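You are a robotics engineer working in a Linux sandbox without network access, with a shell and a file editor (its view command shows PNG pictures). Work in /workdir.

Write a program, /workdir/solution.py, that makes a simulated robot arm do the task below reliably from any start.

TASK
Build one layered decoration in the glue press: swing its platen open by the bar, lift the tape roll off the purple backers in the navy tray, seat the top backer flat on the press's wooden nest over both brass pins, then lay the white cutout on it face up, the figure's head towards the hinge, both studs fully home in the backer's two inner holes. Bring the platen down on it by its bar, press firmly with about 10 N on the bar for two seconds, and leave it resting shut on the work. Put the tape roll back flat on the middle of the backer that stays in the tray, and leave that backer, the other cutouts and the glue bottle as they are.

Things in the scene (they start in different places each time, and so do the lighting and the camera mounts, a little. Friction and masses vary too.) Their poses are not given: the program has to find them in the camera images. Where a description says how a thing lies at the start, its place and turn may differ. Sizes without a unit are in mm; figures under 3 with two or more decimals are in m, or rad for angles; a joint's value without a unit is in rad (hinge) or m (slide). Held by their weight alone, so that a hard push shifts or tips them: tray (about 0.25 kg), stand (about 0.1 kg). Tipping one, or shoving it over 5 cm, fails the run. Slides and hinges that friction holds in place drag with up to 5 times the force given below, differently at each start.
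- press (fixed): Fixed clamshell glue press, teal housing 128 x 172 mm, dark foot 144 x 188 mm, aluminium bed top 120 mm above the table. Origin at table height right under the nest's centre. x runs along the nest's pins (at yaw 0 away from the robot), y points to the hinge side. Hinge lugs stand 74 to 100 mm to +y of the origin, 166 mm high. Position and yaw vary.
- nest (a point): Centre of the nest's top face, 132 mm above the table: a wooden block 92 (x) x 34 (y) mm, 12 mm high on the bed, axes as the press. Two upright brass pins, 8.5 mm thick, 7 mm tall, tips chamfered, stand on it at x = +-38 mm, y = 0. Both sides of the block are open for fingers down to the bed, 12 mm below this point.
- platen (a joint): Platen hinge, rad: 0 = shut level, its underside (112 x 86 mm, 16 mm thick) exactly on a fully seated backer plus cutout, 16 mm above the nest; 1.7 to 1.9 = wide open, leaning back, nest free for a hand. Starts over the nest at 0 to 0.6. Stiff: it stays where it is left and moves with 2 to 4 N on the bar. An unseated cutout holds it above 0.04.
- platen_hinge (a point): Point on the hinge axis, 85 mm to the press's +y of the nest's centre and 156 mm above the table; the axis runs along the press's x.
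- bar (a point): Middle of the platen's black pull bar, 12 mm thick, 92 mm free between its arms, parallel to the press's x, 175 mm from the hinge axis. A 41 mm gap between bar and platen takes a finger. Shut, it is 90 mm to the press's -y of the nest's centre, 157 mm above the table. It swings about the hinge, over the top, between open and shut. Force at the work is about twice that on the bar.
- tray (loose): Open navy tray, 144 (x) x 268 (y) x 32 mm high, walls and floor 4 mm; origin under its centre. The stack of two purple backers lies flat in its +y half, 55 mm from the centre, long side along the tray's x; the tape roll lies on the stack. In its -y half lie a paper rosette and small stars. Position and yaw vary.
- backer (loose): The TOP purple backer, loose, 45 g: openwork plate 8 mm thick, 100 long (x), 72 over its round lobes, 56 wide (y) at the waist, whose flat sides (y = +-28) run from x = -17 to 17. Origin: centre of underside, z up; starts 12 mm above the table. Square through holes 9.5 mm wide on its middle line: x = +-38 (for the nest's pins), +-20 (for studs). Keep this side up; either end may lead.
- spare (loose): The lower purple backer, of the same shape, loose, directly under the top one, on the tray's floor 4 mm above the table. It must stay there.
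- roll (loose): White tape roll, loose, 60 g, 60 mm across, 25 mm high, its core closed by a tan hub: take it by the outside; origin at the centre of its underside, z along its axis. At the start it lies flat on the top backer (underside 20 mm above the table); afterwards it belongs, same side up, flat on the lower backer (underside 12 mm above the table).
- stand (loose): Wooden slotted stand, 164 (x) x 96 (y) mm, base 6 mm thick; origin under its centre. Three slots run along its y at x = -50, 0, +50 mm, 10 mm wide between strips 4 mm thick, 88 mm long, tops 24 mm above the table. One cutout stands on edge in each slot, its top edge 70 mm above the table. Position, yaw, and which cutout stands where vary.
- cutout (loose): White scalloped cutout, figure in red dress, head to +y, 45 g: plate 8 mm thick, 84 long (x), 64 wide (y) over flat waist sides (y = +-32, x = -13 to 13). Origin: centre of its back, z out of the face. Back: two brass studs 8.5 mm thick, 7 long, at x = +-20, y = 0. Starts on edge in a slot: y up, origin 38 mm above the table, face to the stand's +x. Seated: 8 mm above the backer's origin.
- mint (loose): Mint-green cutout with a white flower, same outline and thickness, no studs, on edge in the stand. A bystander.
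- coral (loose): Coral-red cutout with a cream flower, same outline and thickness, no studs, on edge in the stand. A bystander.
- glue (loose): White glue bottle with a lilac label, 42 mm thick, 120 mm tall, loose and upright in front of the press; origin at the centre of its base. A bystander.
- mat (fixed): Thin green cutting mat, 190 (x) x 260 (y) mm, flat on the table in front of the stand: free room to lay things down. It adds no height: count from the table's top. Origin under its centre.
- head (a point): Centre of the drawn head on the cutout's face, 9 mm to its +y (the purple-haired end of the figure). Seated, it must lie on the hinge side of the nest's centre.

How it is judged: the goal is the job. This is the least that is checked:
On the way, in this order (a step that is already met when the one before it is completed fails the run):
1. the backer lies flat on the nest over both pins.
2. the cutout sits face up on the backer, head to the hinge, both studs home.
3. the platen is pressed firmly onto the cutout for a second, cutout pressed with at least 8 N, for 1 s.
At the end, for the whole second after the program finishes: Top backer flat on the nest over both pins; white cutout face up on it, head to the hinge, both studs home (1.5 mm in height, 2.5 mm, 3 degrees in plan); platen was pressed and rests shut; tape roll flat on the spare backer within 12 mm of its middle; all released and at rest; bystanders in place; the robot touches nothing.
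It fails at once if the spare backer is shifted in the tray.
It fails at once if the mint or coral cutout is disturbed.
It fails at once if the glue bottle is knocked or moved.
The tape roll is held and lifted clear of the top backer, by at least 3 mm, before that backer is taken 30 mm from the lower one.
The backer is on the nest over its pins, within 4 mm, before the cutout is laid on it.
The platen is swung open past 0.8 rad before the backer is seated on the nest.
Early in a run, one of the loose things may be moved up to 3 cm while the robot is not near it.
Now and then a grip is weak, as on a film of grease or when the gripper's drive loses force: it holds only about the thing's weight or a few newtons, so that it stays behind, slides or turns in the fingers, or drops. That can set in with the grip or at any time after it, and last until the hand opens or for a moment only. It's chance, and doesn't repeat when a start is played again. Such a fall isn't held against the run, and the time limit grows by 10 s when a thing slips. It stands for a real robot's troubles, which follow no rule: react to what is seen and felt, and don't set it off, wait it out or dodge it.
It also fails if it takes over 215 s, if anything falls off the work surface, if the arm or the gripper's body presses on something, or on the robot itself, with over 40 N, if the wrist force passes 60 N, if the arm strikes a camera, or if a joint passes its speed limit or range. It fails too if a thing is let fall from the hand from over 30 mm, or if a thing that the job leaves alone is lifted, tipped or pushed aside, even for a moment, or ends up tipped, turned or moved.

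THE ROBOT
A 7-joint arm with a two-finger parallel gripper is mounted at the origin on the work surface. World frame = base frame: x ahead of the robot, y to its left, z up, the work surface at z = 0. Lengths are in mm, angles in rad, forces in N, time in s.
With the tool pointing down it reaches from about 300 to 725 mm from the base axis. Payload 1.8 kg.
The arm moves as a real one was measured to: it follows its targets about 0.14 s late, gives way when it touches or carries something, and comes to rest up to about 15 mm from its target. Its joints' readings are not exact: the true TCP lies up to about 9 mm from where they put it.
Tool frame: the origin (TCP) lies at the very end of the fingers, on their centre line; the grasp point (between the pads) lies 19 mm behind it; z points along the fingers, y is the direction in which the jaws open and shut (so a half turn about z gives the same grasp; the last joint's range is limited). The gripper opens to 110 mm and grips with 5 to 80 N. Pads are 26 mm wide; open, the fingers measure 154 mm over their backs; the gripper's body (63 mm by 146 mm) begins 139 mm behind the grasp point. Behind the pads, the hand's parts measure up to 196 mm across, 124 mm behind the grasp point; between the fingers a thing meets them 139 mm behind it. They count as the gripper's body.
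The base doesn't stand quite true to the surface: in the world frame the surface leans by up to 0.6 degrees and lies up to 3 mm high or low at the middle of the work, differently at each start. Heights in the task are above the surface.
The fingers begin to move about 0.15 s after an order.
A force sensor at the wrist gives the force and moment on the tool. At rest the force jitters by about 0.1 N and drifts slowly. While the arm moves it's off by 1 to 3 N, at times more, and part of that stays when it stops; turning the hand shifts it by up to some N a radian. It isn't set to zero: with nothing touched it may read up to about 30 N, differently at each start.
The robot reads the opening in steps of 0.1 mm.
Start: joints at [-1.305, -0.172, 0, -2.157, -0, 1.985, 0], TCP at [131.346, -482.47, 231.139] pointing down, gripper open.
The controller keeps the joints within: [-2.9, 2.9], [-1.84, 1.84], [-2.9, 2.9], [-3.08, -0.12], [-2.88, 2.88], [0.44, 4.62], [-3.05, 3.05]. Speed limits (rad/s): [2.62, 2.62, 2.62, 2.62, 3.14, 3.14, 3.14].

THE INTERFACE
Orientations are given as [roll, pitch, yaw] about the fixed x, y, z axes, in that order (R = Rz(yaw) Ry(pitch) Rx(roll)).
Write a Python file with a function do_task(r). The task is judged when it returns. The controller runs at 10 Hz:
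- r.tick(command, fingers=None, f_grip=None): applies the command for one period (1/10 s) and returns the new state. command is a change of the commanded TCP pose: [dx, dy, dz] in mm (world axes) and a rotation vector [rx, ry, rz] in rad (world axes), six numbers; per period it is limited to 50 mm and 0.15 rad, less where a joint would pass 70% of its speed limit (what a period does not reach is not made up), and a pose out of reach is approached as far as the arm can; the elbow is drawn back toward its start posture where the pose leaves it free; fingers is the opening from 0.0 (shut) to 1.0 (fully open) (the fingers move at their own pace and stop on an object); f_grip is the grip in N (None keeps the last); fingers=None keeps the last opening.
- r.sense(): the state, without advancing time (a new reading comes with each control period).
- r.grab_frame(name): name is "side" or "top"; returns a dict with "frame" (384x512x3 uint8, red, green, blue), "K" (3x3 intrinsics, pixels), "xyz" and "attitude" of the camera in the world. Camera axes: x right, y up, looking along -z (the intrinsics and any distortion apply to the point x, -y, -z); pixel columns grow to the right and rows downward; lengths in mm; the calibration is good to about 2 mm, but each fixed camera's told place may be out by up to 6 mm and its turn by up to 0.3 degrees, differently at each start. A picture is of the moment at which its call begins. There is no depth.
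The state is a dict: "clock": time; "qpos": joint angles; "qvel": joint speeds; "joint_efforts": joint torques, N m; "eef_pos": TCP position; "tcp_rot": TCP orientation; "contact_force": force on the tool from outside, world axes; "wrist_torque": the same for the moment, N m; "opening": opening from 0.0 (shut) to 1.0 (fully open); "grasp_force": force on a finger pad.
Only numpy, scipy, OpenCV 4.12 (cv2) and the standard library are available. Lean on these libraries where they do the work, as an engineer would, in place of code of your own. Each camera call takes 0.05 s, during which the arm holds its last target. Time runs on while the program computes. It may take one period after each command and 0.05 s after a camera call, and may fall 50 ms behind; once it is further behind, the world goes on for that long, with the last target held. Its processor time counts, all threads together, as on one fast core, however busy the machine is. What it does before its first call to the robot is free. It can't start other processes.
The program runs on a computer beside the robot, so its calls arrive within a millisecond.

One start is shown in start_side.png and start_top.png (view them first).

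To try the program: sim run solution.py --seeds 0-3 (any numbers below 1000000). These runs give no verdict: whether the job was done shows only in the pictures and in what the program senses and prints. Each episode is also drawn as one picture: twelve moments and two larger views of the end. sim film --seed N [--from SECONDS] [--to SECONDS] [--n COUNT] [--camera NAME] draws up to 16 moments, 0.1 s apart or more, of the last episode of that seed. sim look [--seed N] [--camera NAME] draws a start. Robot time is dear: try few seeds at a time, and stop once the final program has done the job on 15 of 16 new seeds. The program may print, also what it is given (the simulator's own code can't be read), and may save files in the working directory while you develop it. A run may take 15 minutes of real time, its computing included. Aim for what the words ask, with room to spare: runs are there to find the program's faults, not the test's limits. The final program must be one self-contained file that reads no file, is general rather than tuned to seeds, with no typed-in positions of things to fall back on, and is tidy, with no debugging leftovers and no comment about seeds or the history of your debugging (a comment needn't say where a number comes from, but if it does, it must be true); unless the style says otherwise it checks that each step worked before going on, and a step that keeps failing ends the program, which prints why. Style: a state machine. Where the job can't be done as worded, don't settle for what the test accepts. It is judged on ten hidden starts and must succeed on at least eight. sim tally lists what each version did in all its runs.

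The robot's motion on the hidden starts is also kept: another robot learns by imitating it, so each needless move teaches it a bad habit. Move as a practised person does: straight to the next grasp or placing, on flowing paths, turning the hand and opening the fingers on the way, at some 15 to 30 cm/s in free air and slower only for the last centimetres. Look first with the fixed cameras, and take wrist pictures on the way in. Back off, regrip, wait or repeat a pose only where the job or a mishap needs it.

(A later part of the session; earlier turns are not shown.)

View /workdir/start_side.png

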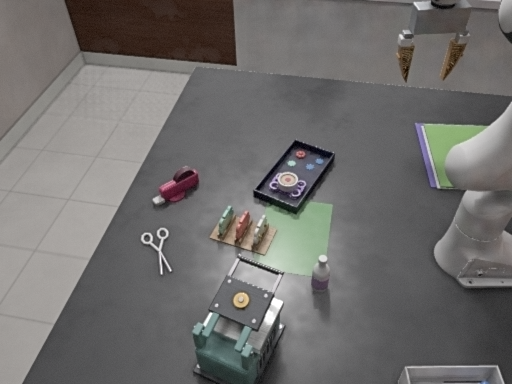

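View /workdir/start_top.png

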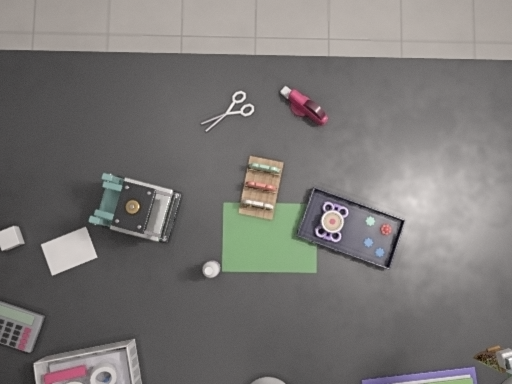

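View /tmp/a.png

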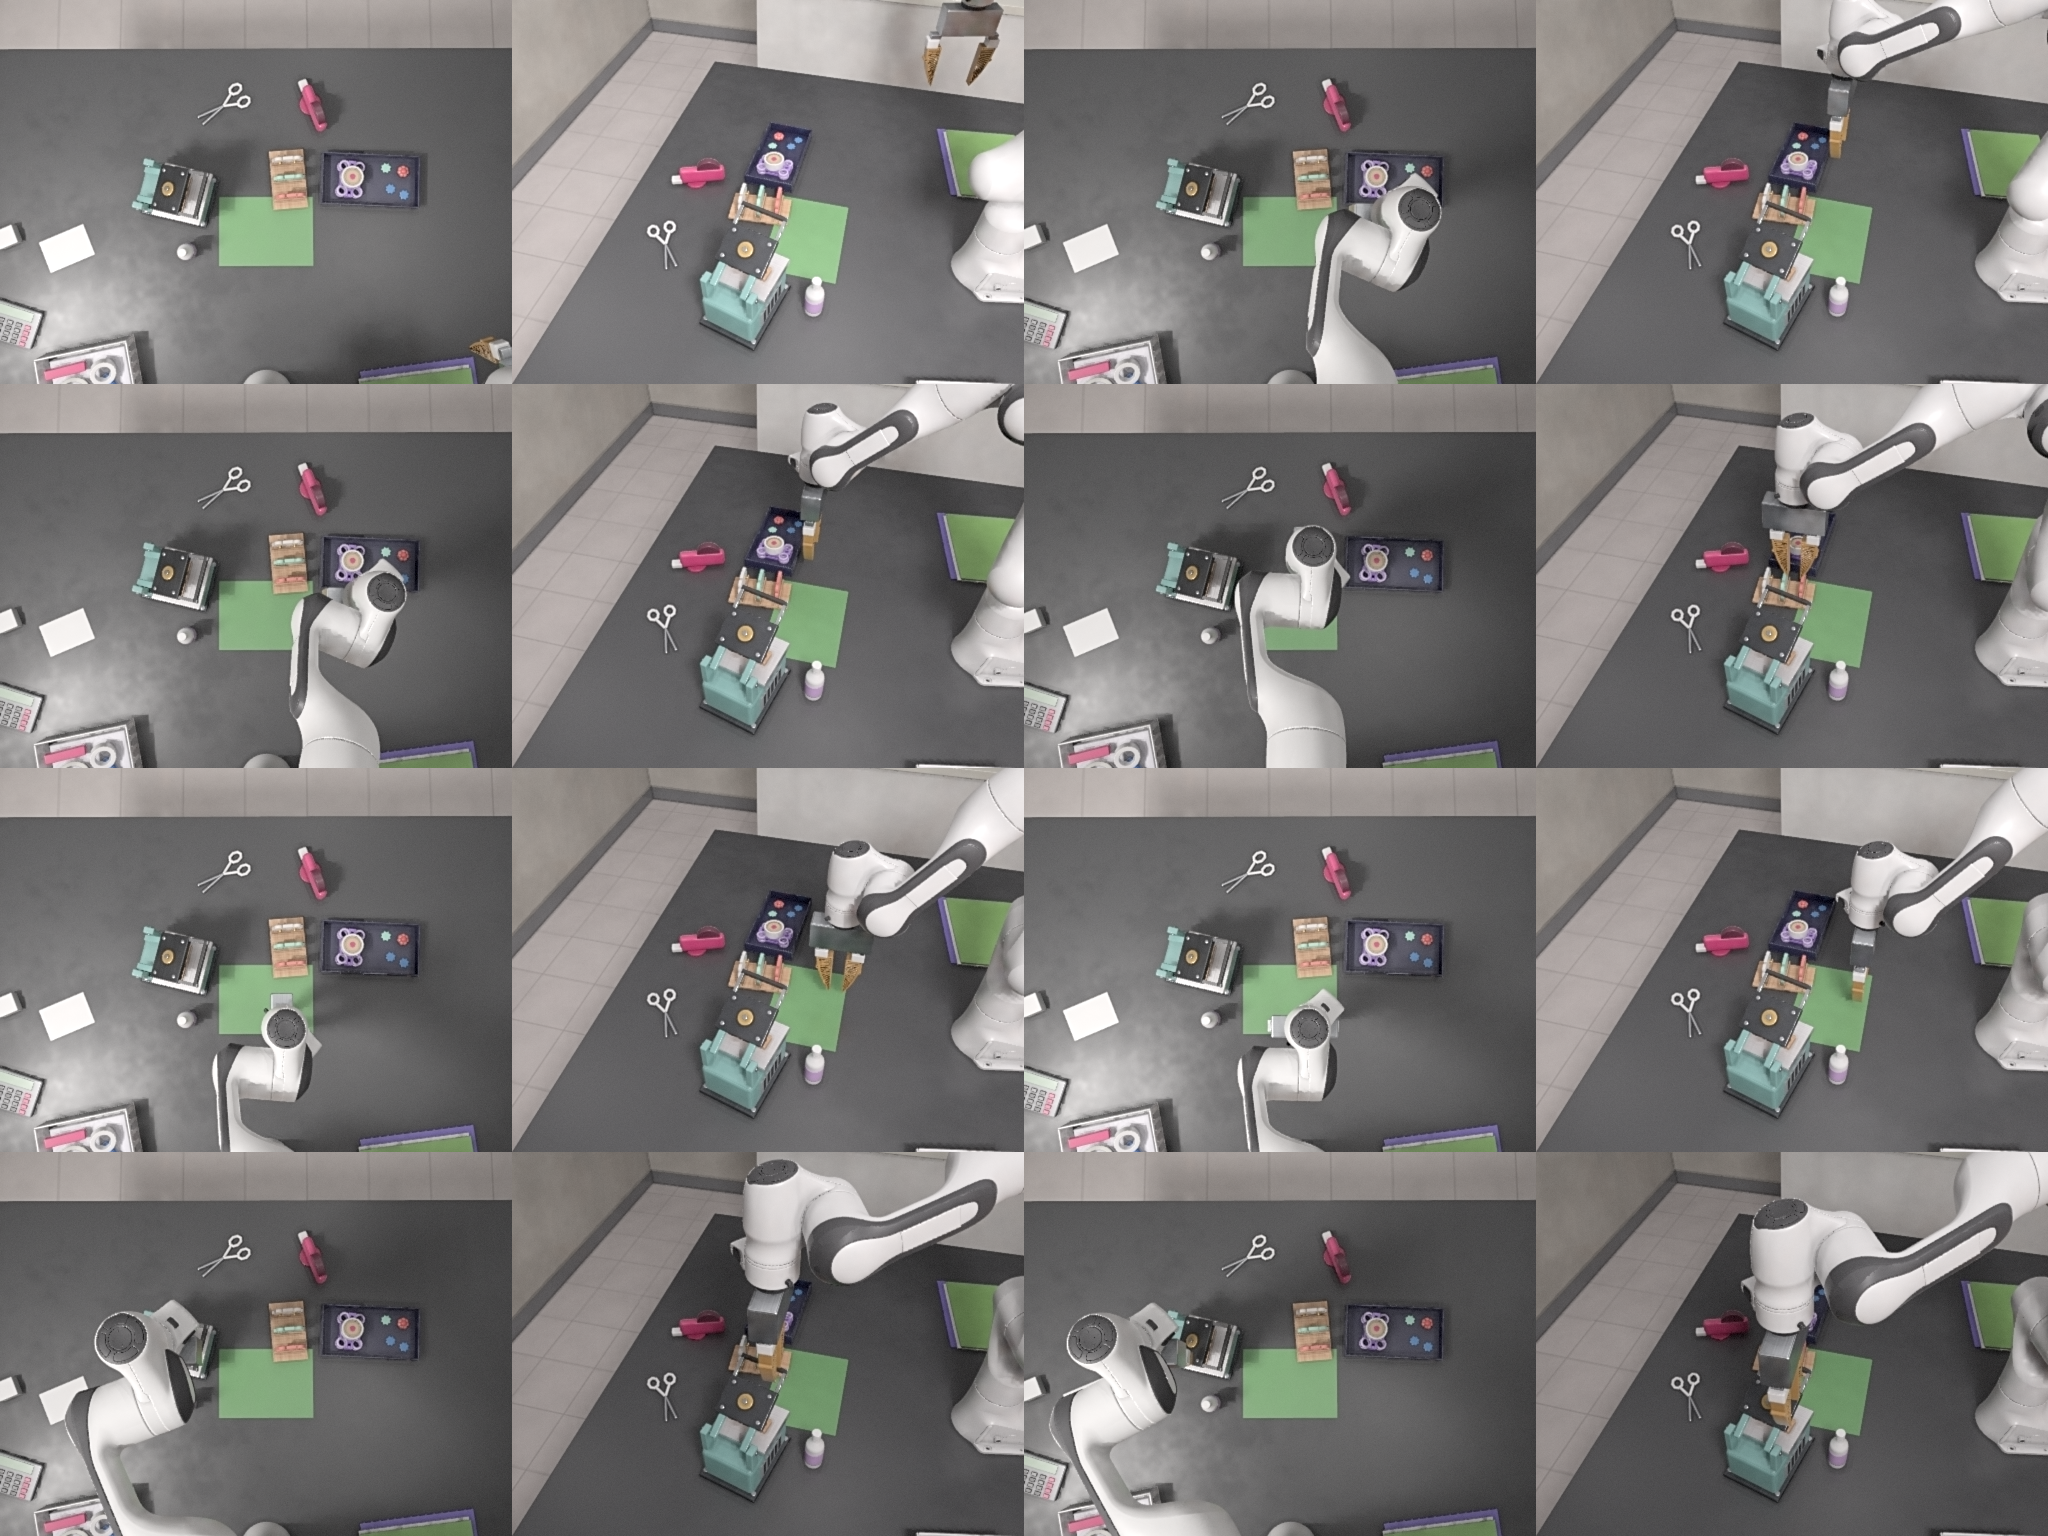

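```bash
cd /workdir; cat > kin.py <<'E'
import numpy as np
from scipy.spatial.transform import Rotation as Rot
DH=[(0,333,0),(0,0,-np.pi/2),(0,316,np.pi/2),(82.5,0,np.pi/2),(-82.5,384,-np.pi/2),(0,0,np.pi/2),(88,0,np.pi/2)]
def chain(q):
    T=np.eye(4);out=[]
    for (a,d,al),t in zip(DH,q):
        ca,sa,c,s=np.cos(al),np.sin(al),np.cos(t),np.sin(t)
        T=T@np.array([[c,-s,0,a],[s*ca,c*ca,-sa,-d*sa],[s*sa,c*sa,ca,d*ca],[0,0,0,1]]);out.append(T)
    return out
E
cat > a2.py <<'E'
import pickle,cv2
from kin import *
np.set_printoptions(precision=4,suppress=True,linewidth=200)
log,pics=pickle.load(open('data/p1.pkl','rb'))
for l in log[::25]:
    T=np.eye(4);T[:3,:3]=Rot.from_euler('xyz',l['tcp_rot']).as_matrix();T[:3,3]=l['eef_pos']
    X=np.linalg.inv(chain(l['qpos'])[-1])@T
    print(X[:3,3],Rot.from_matrix(X[:3,:3]).as_rotvec(),l['qpos'],l['wrist_torque'])
ims=[]
for n,s,f in pics:
    if n!='side':continue
    R=Rot.from_euler('xyz',f['attitude']).as_matrix()
    c=(s['eef_pos']+[0,0,90]-f['xyz'])@R*[1,-1,-1];u=f['K']@c/c[2]
    im=cv2.getRectSubPix(f['frame'][:,:,::-1].copy(),(80,110),(round(u[0]),round(u[1])))
    im=cv2.resize(im,None,fx=6,fy=6,interpolation=cv2.INTER_CUBIC)
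    Rt=Rot.from_euler('xyz',s['tcp_rot']).as_matrix()
    for sx in(-13,13):
      for sy in (-1,1):
        c=(s['eef_pos']+Rt@[sx,sy*55*s['opening'],0]-f['xyz'])@R*[1,-1,-1];v=f['K']@c/c[2]
        p=(v[:2]-np.round(u[:2])+[39.5,54.5]+.5)*6
        cv2.circle(im,tuple(p.astype(int)),2,(0,0,255),-1)
    ims.append(im)
cv2.imwrite('/tmp/a.png',np.vstack([np.hstack(ims[i:i+4]) for i in (0,4)]))
E
python3 a2.py
```

View /tmp/a.png

```text
[ -0.   -0.  348.3] [ 0.  0. -0.] [-1.305  -0.1725  0.0001 -2.1573  0.      1.9851 -0.    ] [0.144  0.0059 0.0401]
[  0.   -0.  348.3] [ 0.  0. -0.] [-0.6773 -0.0533  0.2817 -2.2418  0.0285  2.1873 -0.3942] [0.0572 0.0458 0.0035]
[  0.   -0.  348.3] [0. 0. 0.] [-0.5136  0.0711  0.1195 -2.2879  0.0043  2.3502 -0.3949] [ 0.0613  0.0211 -0.0042]
[  0.   -0.  348.3] [ 0.  0. -0.] [-0.4453  0.0756  0.0563 -2.2815  0.0042  2.3531 -0.3949] [ 0.0795  0.0248 -0.0007]
[  0.   -0.  348.3] [0. 0. 0.] [-0.4223  0.0756  0.0306 -2.2832  0.0042  2.3531 -0.3949] [ 0.0797  0.0225 -0.003 ]
[  0.   -0.  348.3] [0. 0. 0.] [-0.4043  0.0756  0.0218 -2.2876  0.0042  2.3531 -0.3949] [0.0713 0.0085 0.0019]
[  0.   -0.  348.3] [0. 0. 0.] [-0.4043  0.0756  0.0108 -2.2876  0.0042  2.3531 -0.3949] [ 0.0845  0.0116 -0.0015]
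[  0.   -0.  348.3] [0. 0. 0.] [-0.4043  0.0698  0.0108 -2.2859  0.0042  2.3531 -0.3949] [0.0793 0.0295 0.0023]
[ -0.   -0.  348.3] [ 0. -0.  0.] [-0.271   0.0698  0.0598 -2.2352  0.0042  2.3076  0.5664] [ 0.1444 -0.0001  0.0317]
[ -0.    0.  348.3] [ 0. -0. -0.] [-0.1202 -0.11    0.0494 -2.5262  0.0042  2.3916  1.4842] [ 0.1872 -0.0966  0.0471]
[ -0.   -0.  348.3] [ 0. -0. -0.] [ 0.0547 -0.2449 -0.1453 -2.7333 -0.0532  2.4695  0.1962] [ 0.1214 -0.0273  0.0188]
[  0.   -0.  348.3] [ 0.  0. -0.] [ 0.0598 -0.4413 -0.0458 -2.2991 -0.0288  1.8672  0.007 ] [ 0.0417  0.0088 -0.0017]
[ -0.   -0.  348.3] [ 0. -0. -0.] [ 0.2939 -0.0516  0.136  -1.9244  0.016   1.8715  0.4141] [0.0714 0.0318 0.0008]
```

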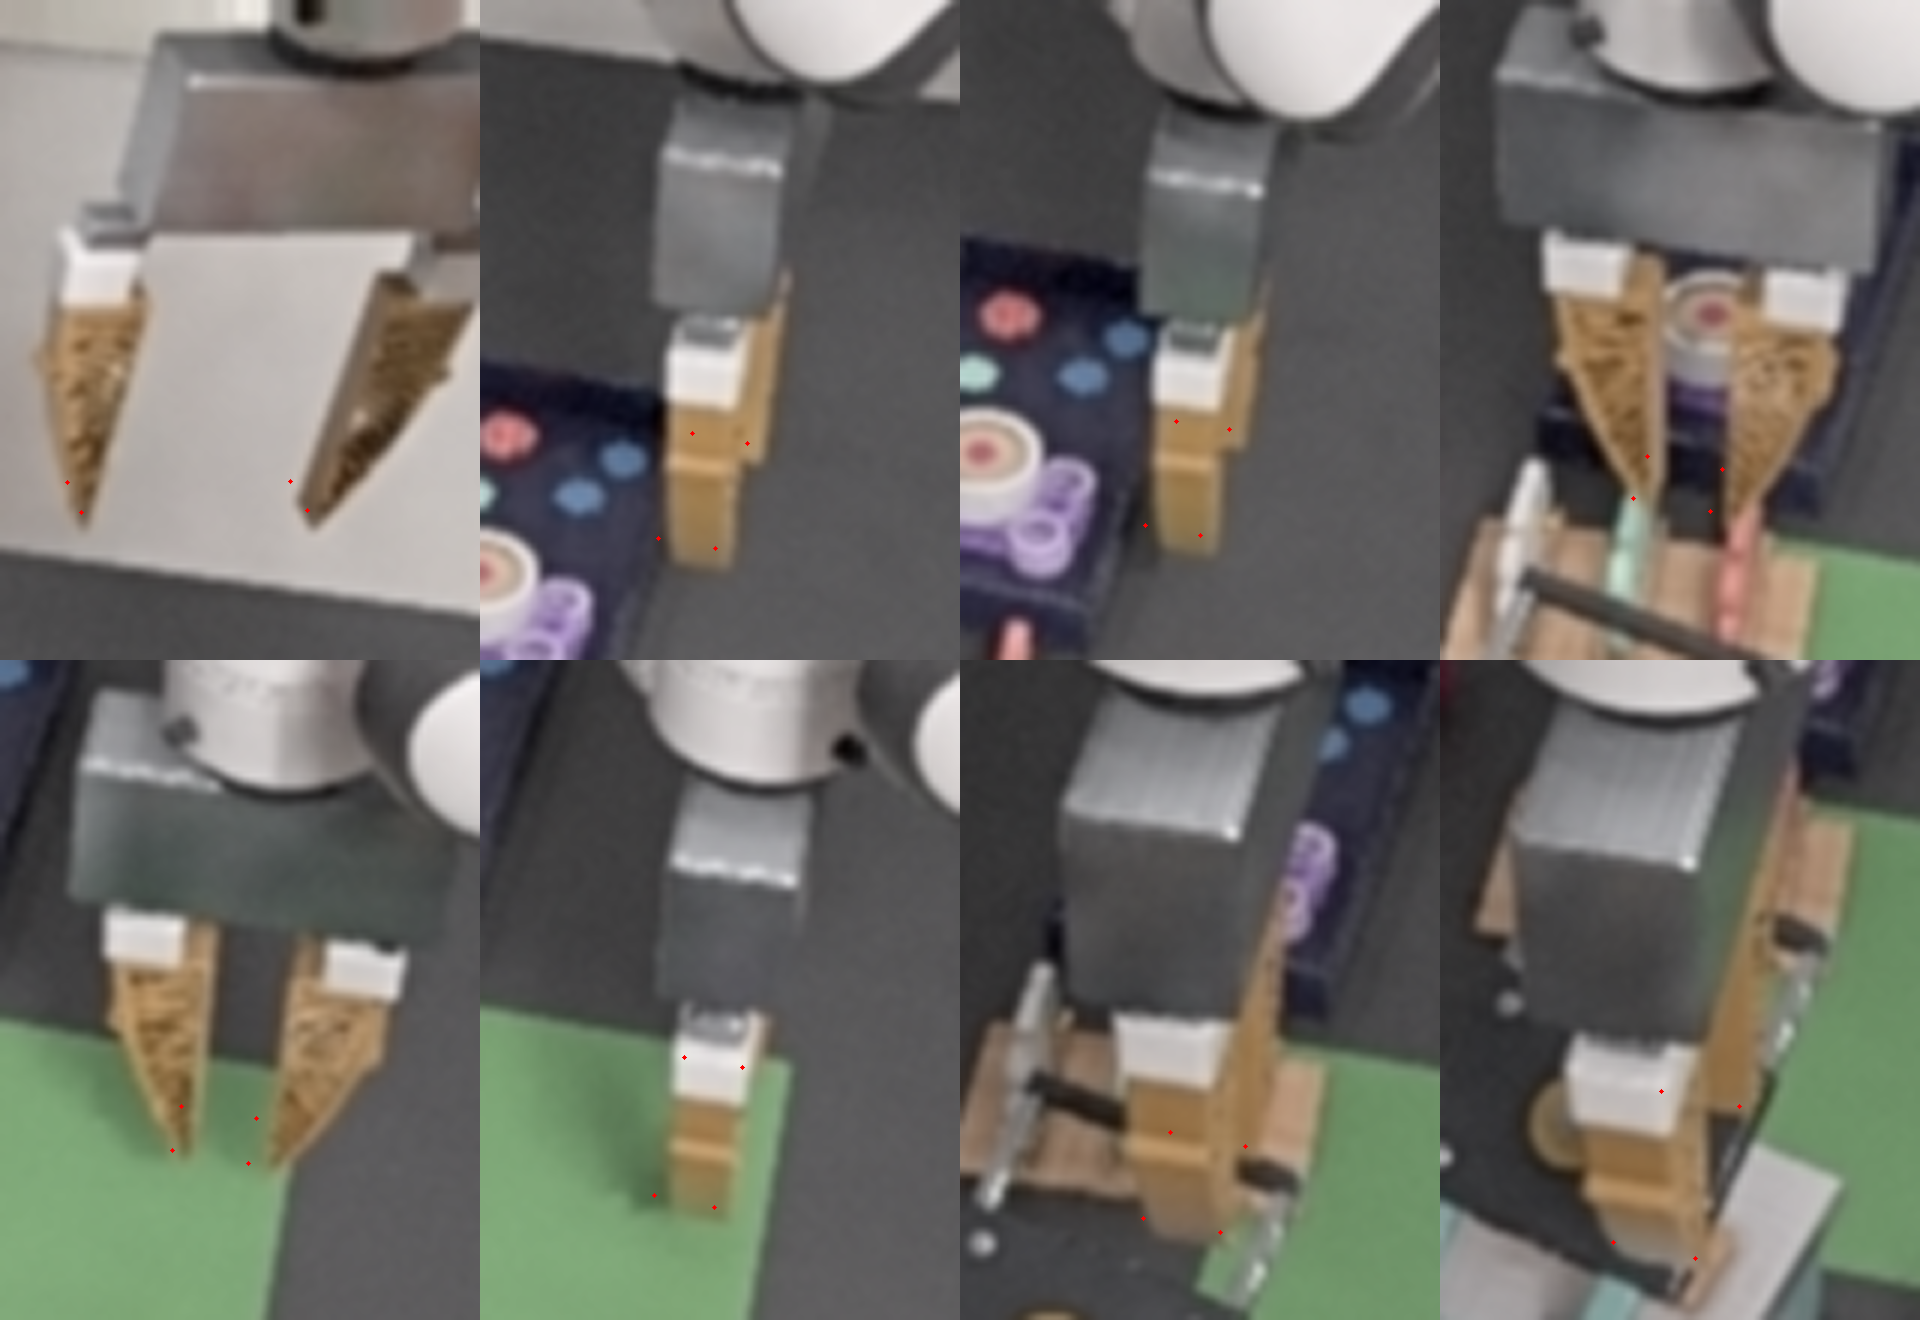

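```bash
cd /workdir; cat >> kin.py <<'E'
def fk(q):
    Ts=chain(q);T=Ts[-1];p=T[:3,3]+348.3*T[:3,2]
    J=np.array([np.r_[np.cross(t[:3,2],p-t[:3,3]),t[:3,2]] for t in Ts]).T
    return p,T[:3,:3],J
def plot(series,fn,W=1800,H=220):
    import cv2
    rows=[]
    cols=[(0,0,255),(0,150,0),(255,0,0),(0,0,0),(200,0,200),(0,160,200),(160,160,0)]
    for name,t,ys in series:
        im=np.full((H,W,3),255,np.uint8);ys=np.atleast_2d(np.array(ys,float).T);lo,hi=np.nanmin(ys),np.nanmax(ys);hi+=1e-9
        t=np.array(t);X=(t-t[0])/(t[-1]-t[0])*(W-1)
        for k in range(int(t[0])+1,int(t[-1])+1):
            x=int((k-t[0])/(t[-1]-t[0])*(W-1));cv2.line(im,(x,0),(x,H),(225,225,225));cv2.putText(im,str(k),(x,H-3),0,.35,(0,0,0))
        y0=int(H-5-(0-lo)/(hi-lo)*(H-10));cv2.line(im,(0,y0),(W,y0),(180,180,180))
        for y,c in zip(ys,cols): cv2.polylines(im,[np.c_[X,H-5-(y-lo)/(hi-lo)*(H-10)].astype(np.int32)],False,c,1,cv2.LINE_AA)
        cv2.putText(im,'%s %.4g..%.4g'%(name,lo,hi),(5,15),0,.5,(0,0,0));cv2.line(im,(0,0),(W,0),(0,0,0));rows.append(im)
    cv2.imwrite(fn,np.vstack(rows))
E
cat > a3.py <<'E'
import pickle,cv2
from kin import *
np.set_printoptions(precision=4,suppress=True,linewidth=200)
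log,pics=pickle.load(open('data/p1.pkl','rb'))
q0=np.array([-1.305, -0.1725, 0, -2.1573, -0, 1.9851, 0])
Q=np.array([l['qpos'] for l in log]);V=np.array([l['qvel'] for l in log]);t=np.array([l['clock'] for l in log])
def emu(g,w):
    q=q0.copy();out=[]
    W=np.diag([w,w,w,1,1,1])
    for l in log:
        for it in range(4):
            p,R,J=fk(q);e=np.r_[l['cmd']-p,(Rot.from_rotvec(l['cmdR'])*Rot.from_matrix(R).inv()).as_rotvec()]
            Ji=np.linalg.pinv(J);q=q+Ji@e
            if it==0:q=q+g*(np.eye(7)-Ji@J)@(q0-q)
        out.append(q)
    return np.array(out)
for g in (0.02,.05,.1,.15,.2,.3):
    C=emu(g,1);print(g,np.std((C-Q)[:,2]))
def emu2(g):
    q=q0.copy();out=[]
    for l in log:
        for it in range(4):
            p,R,J=fk(q);e=np.r_[l['cmd']-p,(Rot.from_rotvec(l['cmdR'])*Rot.from_matrix(R).inv()).as_rotvec()]
            Ji=np.linalg.pinv(J);q=q+Ji@e
            if it==0:q=q+g*(np.eye(7)-Ji@J)@((q0-q)*[0,0,1,0,0,0,0])
        out.append(q)
    return np.array(out)
best=min((np.std((emu2(g)-Q)[:,2]),g) for g in (0.02,.04,.05,.06,.08,.1,.15,.2,.3));print(best)
C=emu2(best[1])
plot([('e%d'%(j+1),t,np.c_[C[:,j]-Q[:,j],V[:,j]*.14].clip(-.04,.04)) for j in range(7)]+[('q3',t,np.c_[Q[:,2],C[:,2]])],'/tmp/a.png')
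pickle.dump((t,C,Q,V),open('/tmp/cq.pkl','wb'))
for j in range(7):
    m=abs(V[:,j])>0.02
    A=np.c_[V[:,j],np.sign(V[:,j]),np.gradient(V[:,j])*10,np.ones(len(t))][m];b=(C-Q)[m,j]
    x=np.linalg.lstsq(A,b,rcond=None)[0];print(j+1,x,np.std(A@x-b))
E
python3 a3.py
```

View /tmp/a.png

```text
0.02 0.1497496104799186
0.05 0.16925195453679873
0.1 0.17654058415620738
0.15 0.1787902668810509
0.2 0.17983607439681568
0.3 0.18079118161880275
(np.float64(0.012118035134125895), 0.06)
1 [ 0.1401  0.0078  0.0162 -0.0067] 0.01168682135853935
2 [ 0.1889  0.0212  0.0218 -0.0119] 0.009209122152653177
3 [0.1136 0.0003 0.0107 0.0003] 0.009778068726576517
4 [ 0.1712  0.0186  0.0106 -0.0025] 0.014286361675454735
5 [ 0.1186  0.0148  0.0036 -0.0033] 0.0032259351928817003
6 [ 0.1403  0.0125  0.01   -0.0058] 0.0069394314526021105
7 [0.138  0.0195 0.0019 0.0052] 0.009316773431806
```

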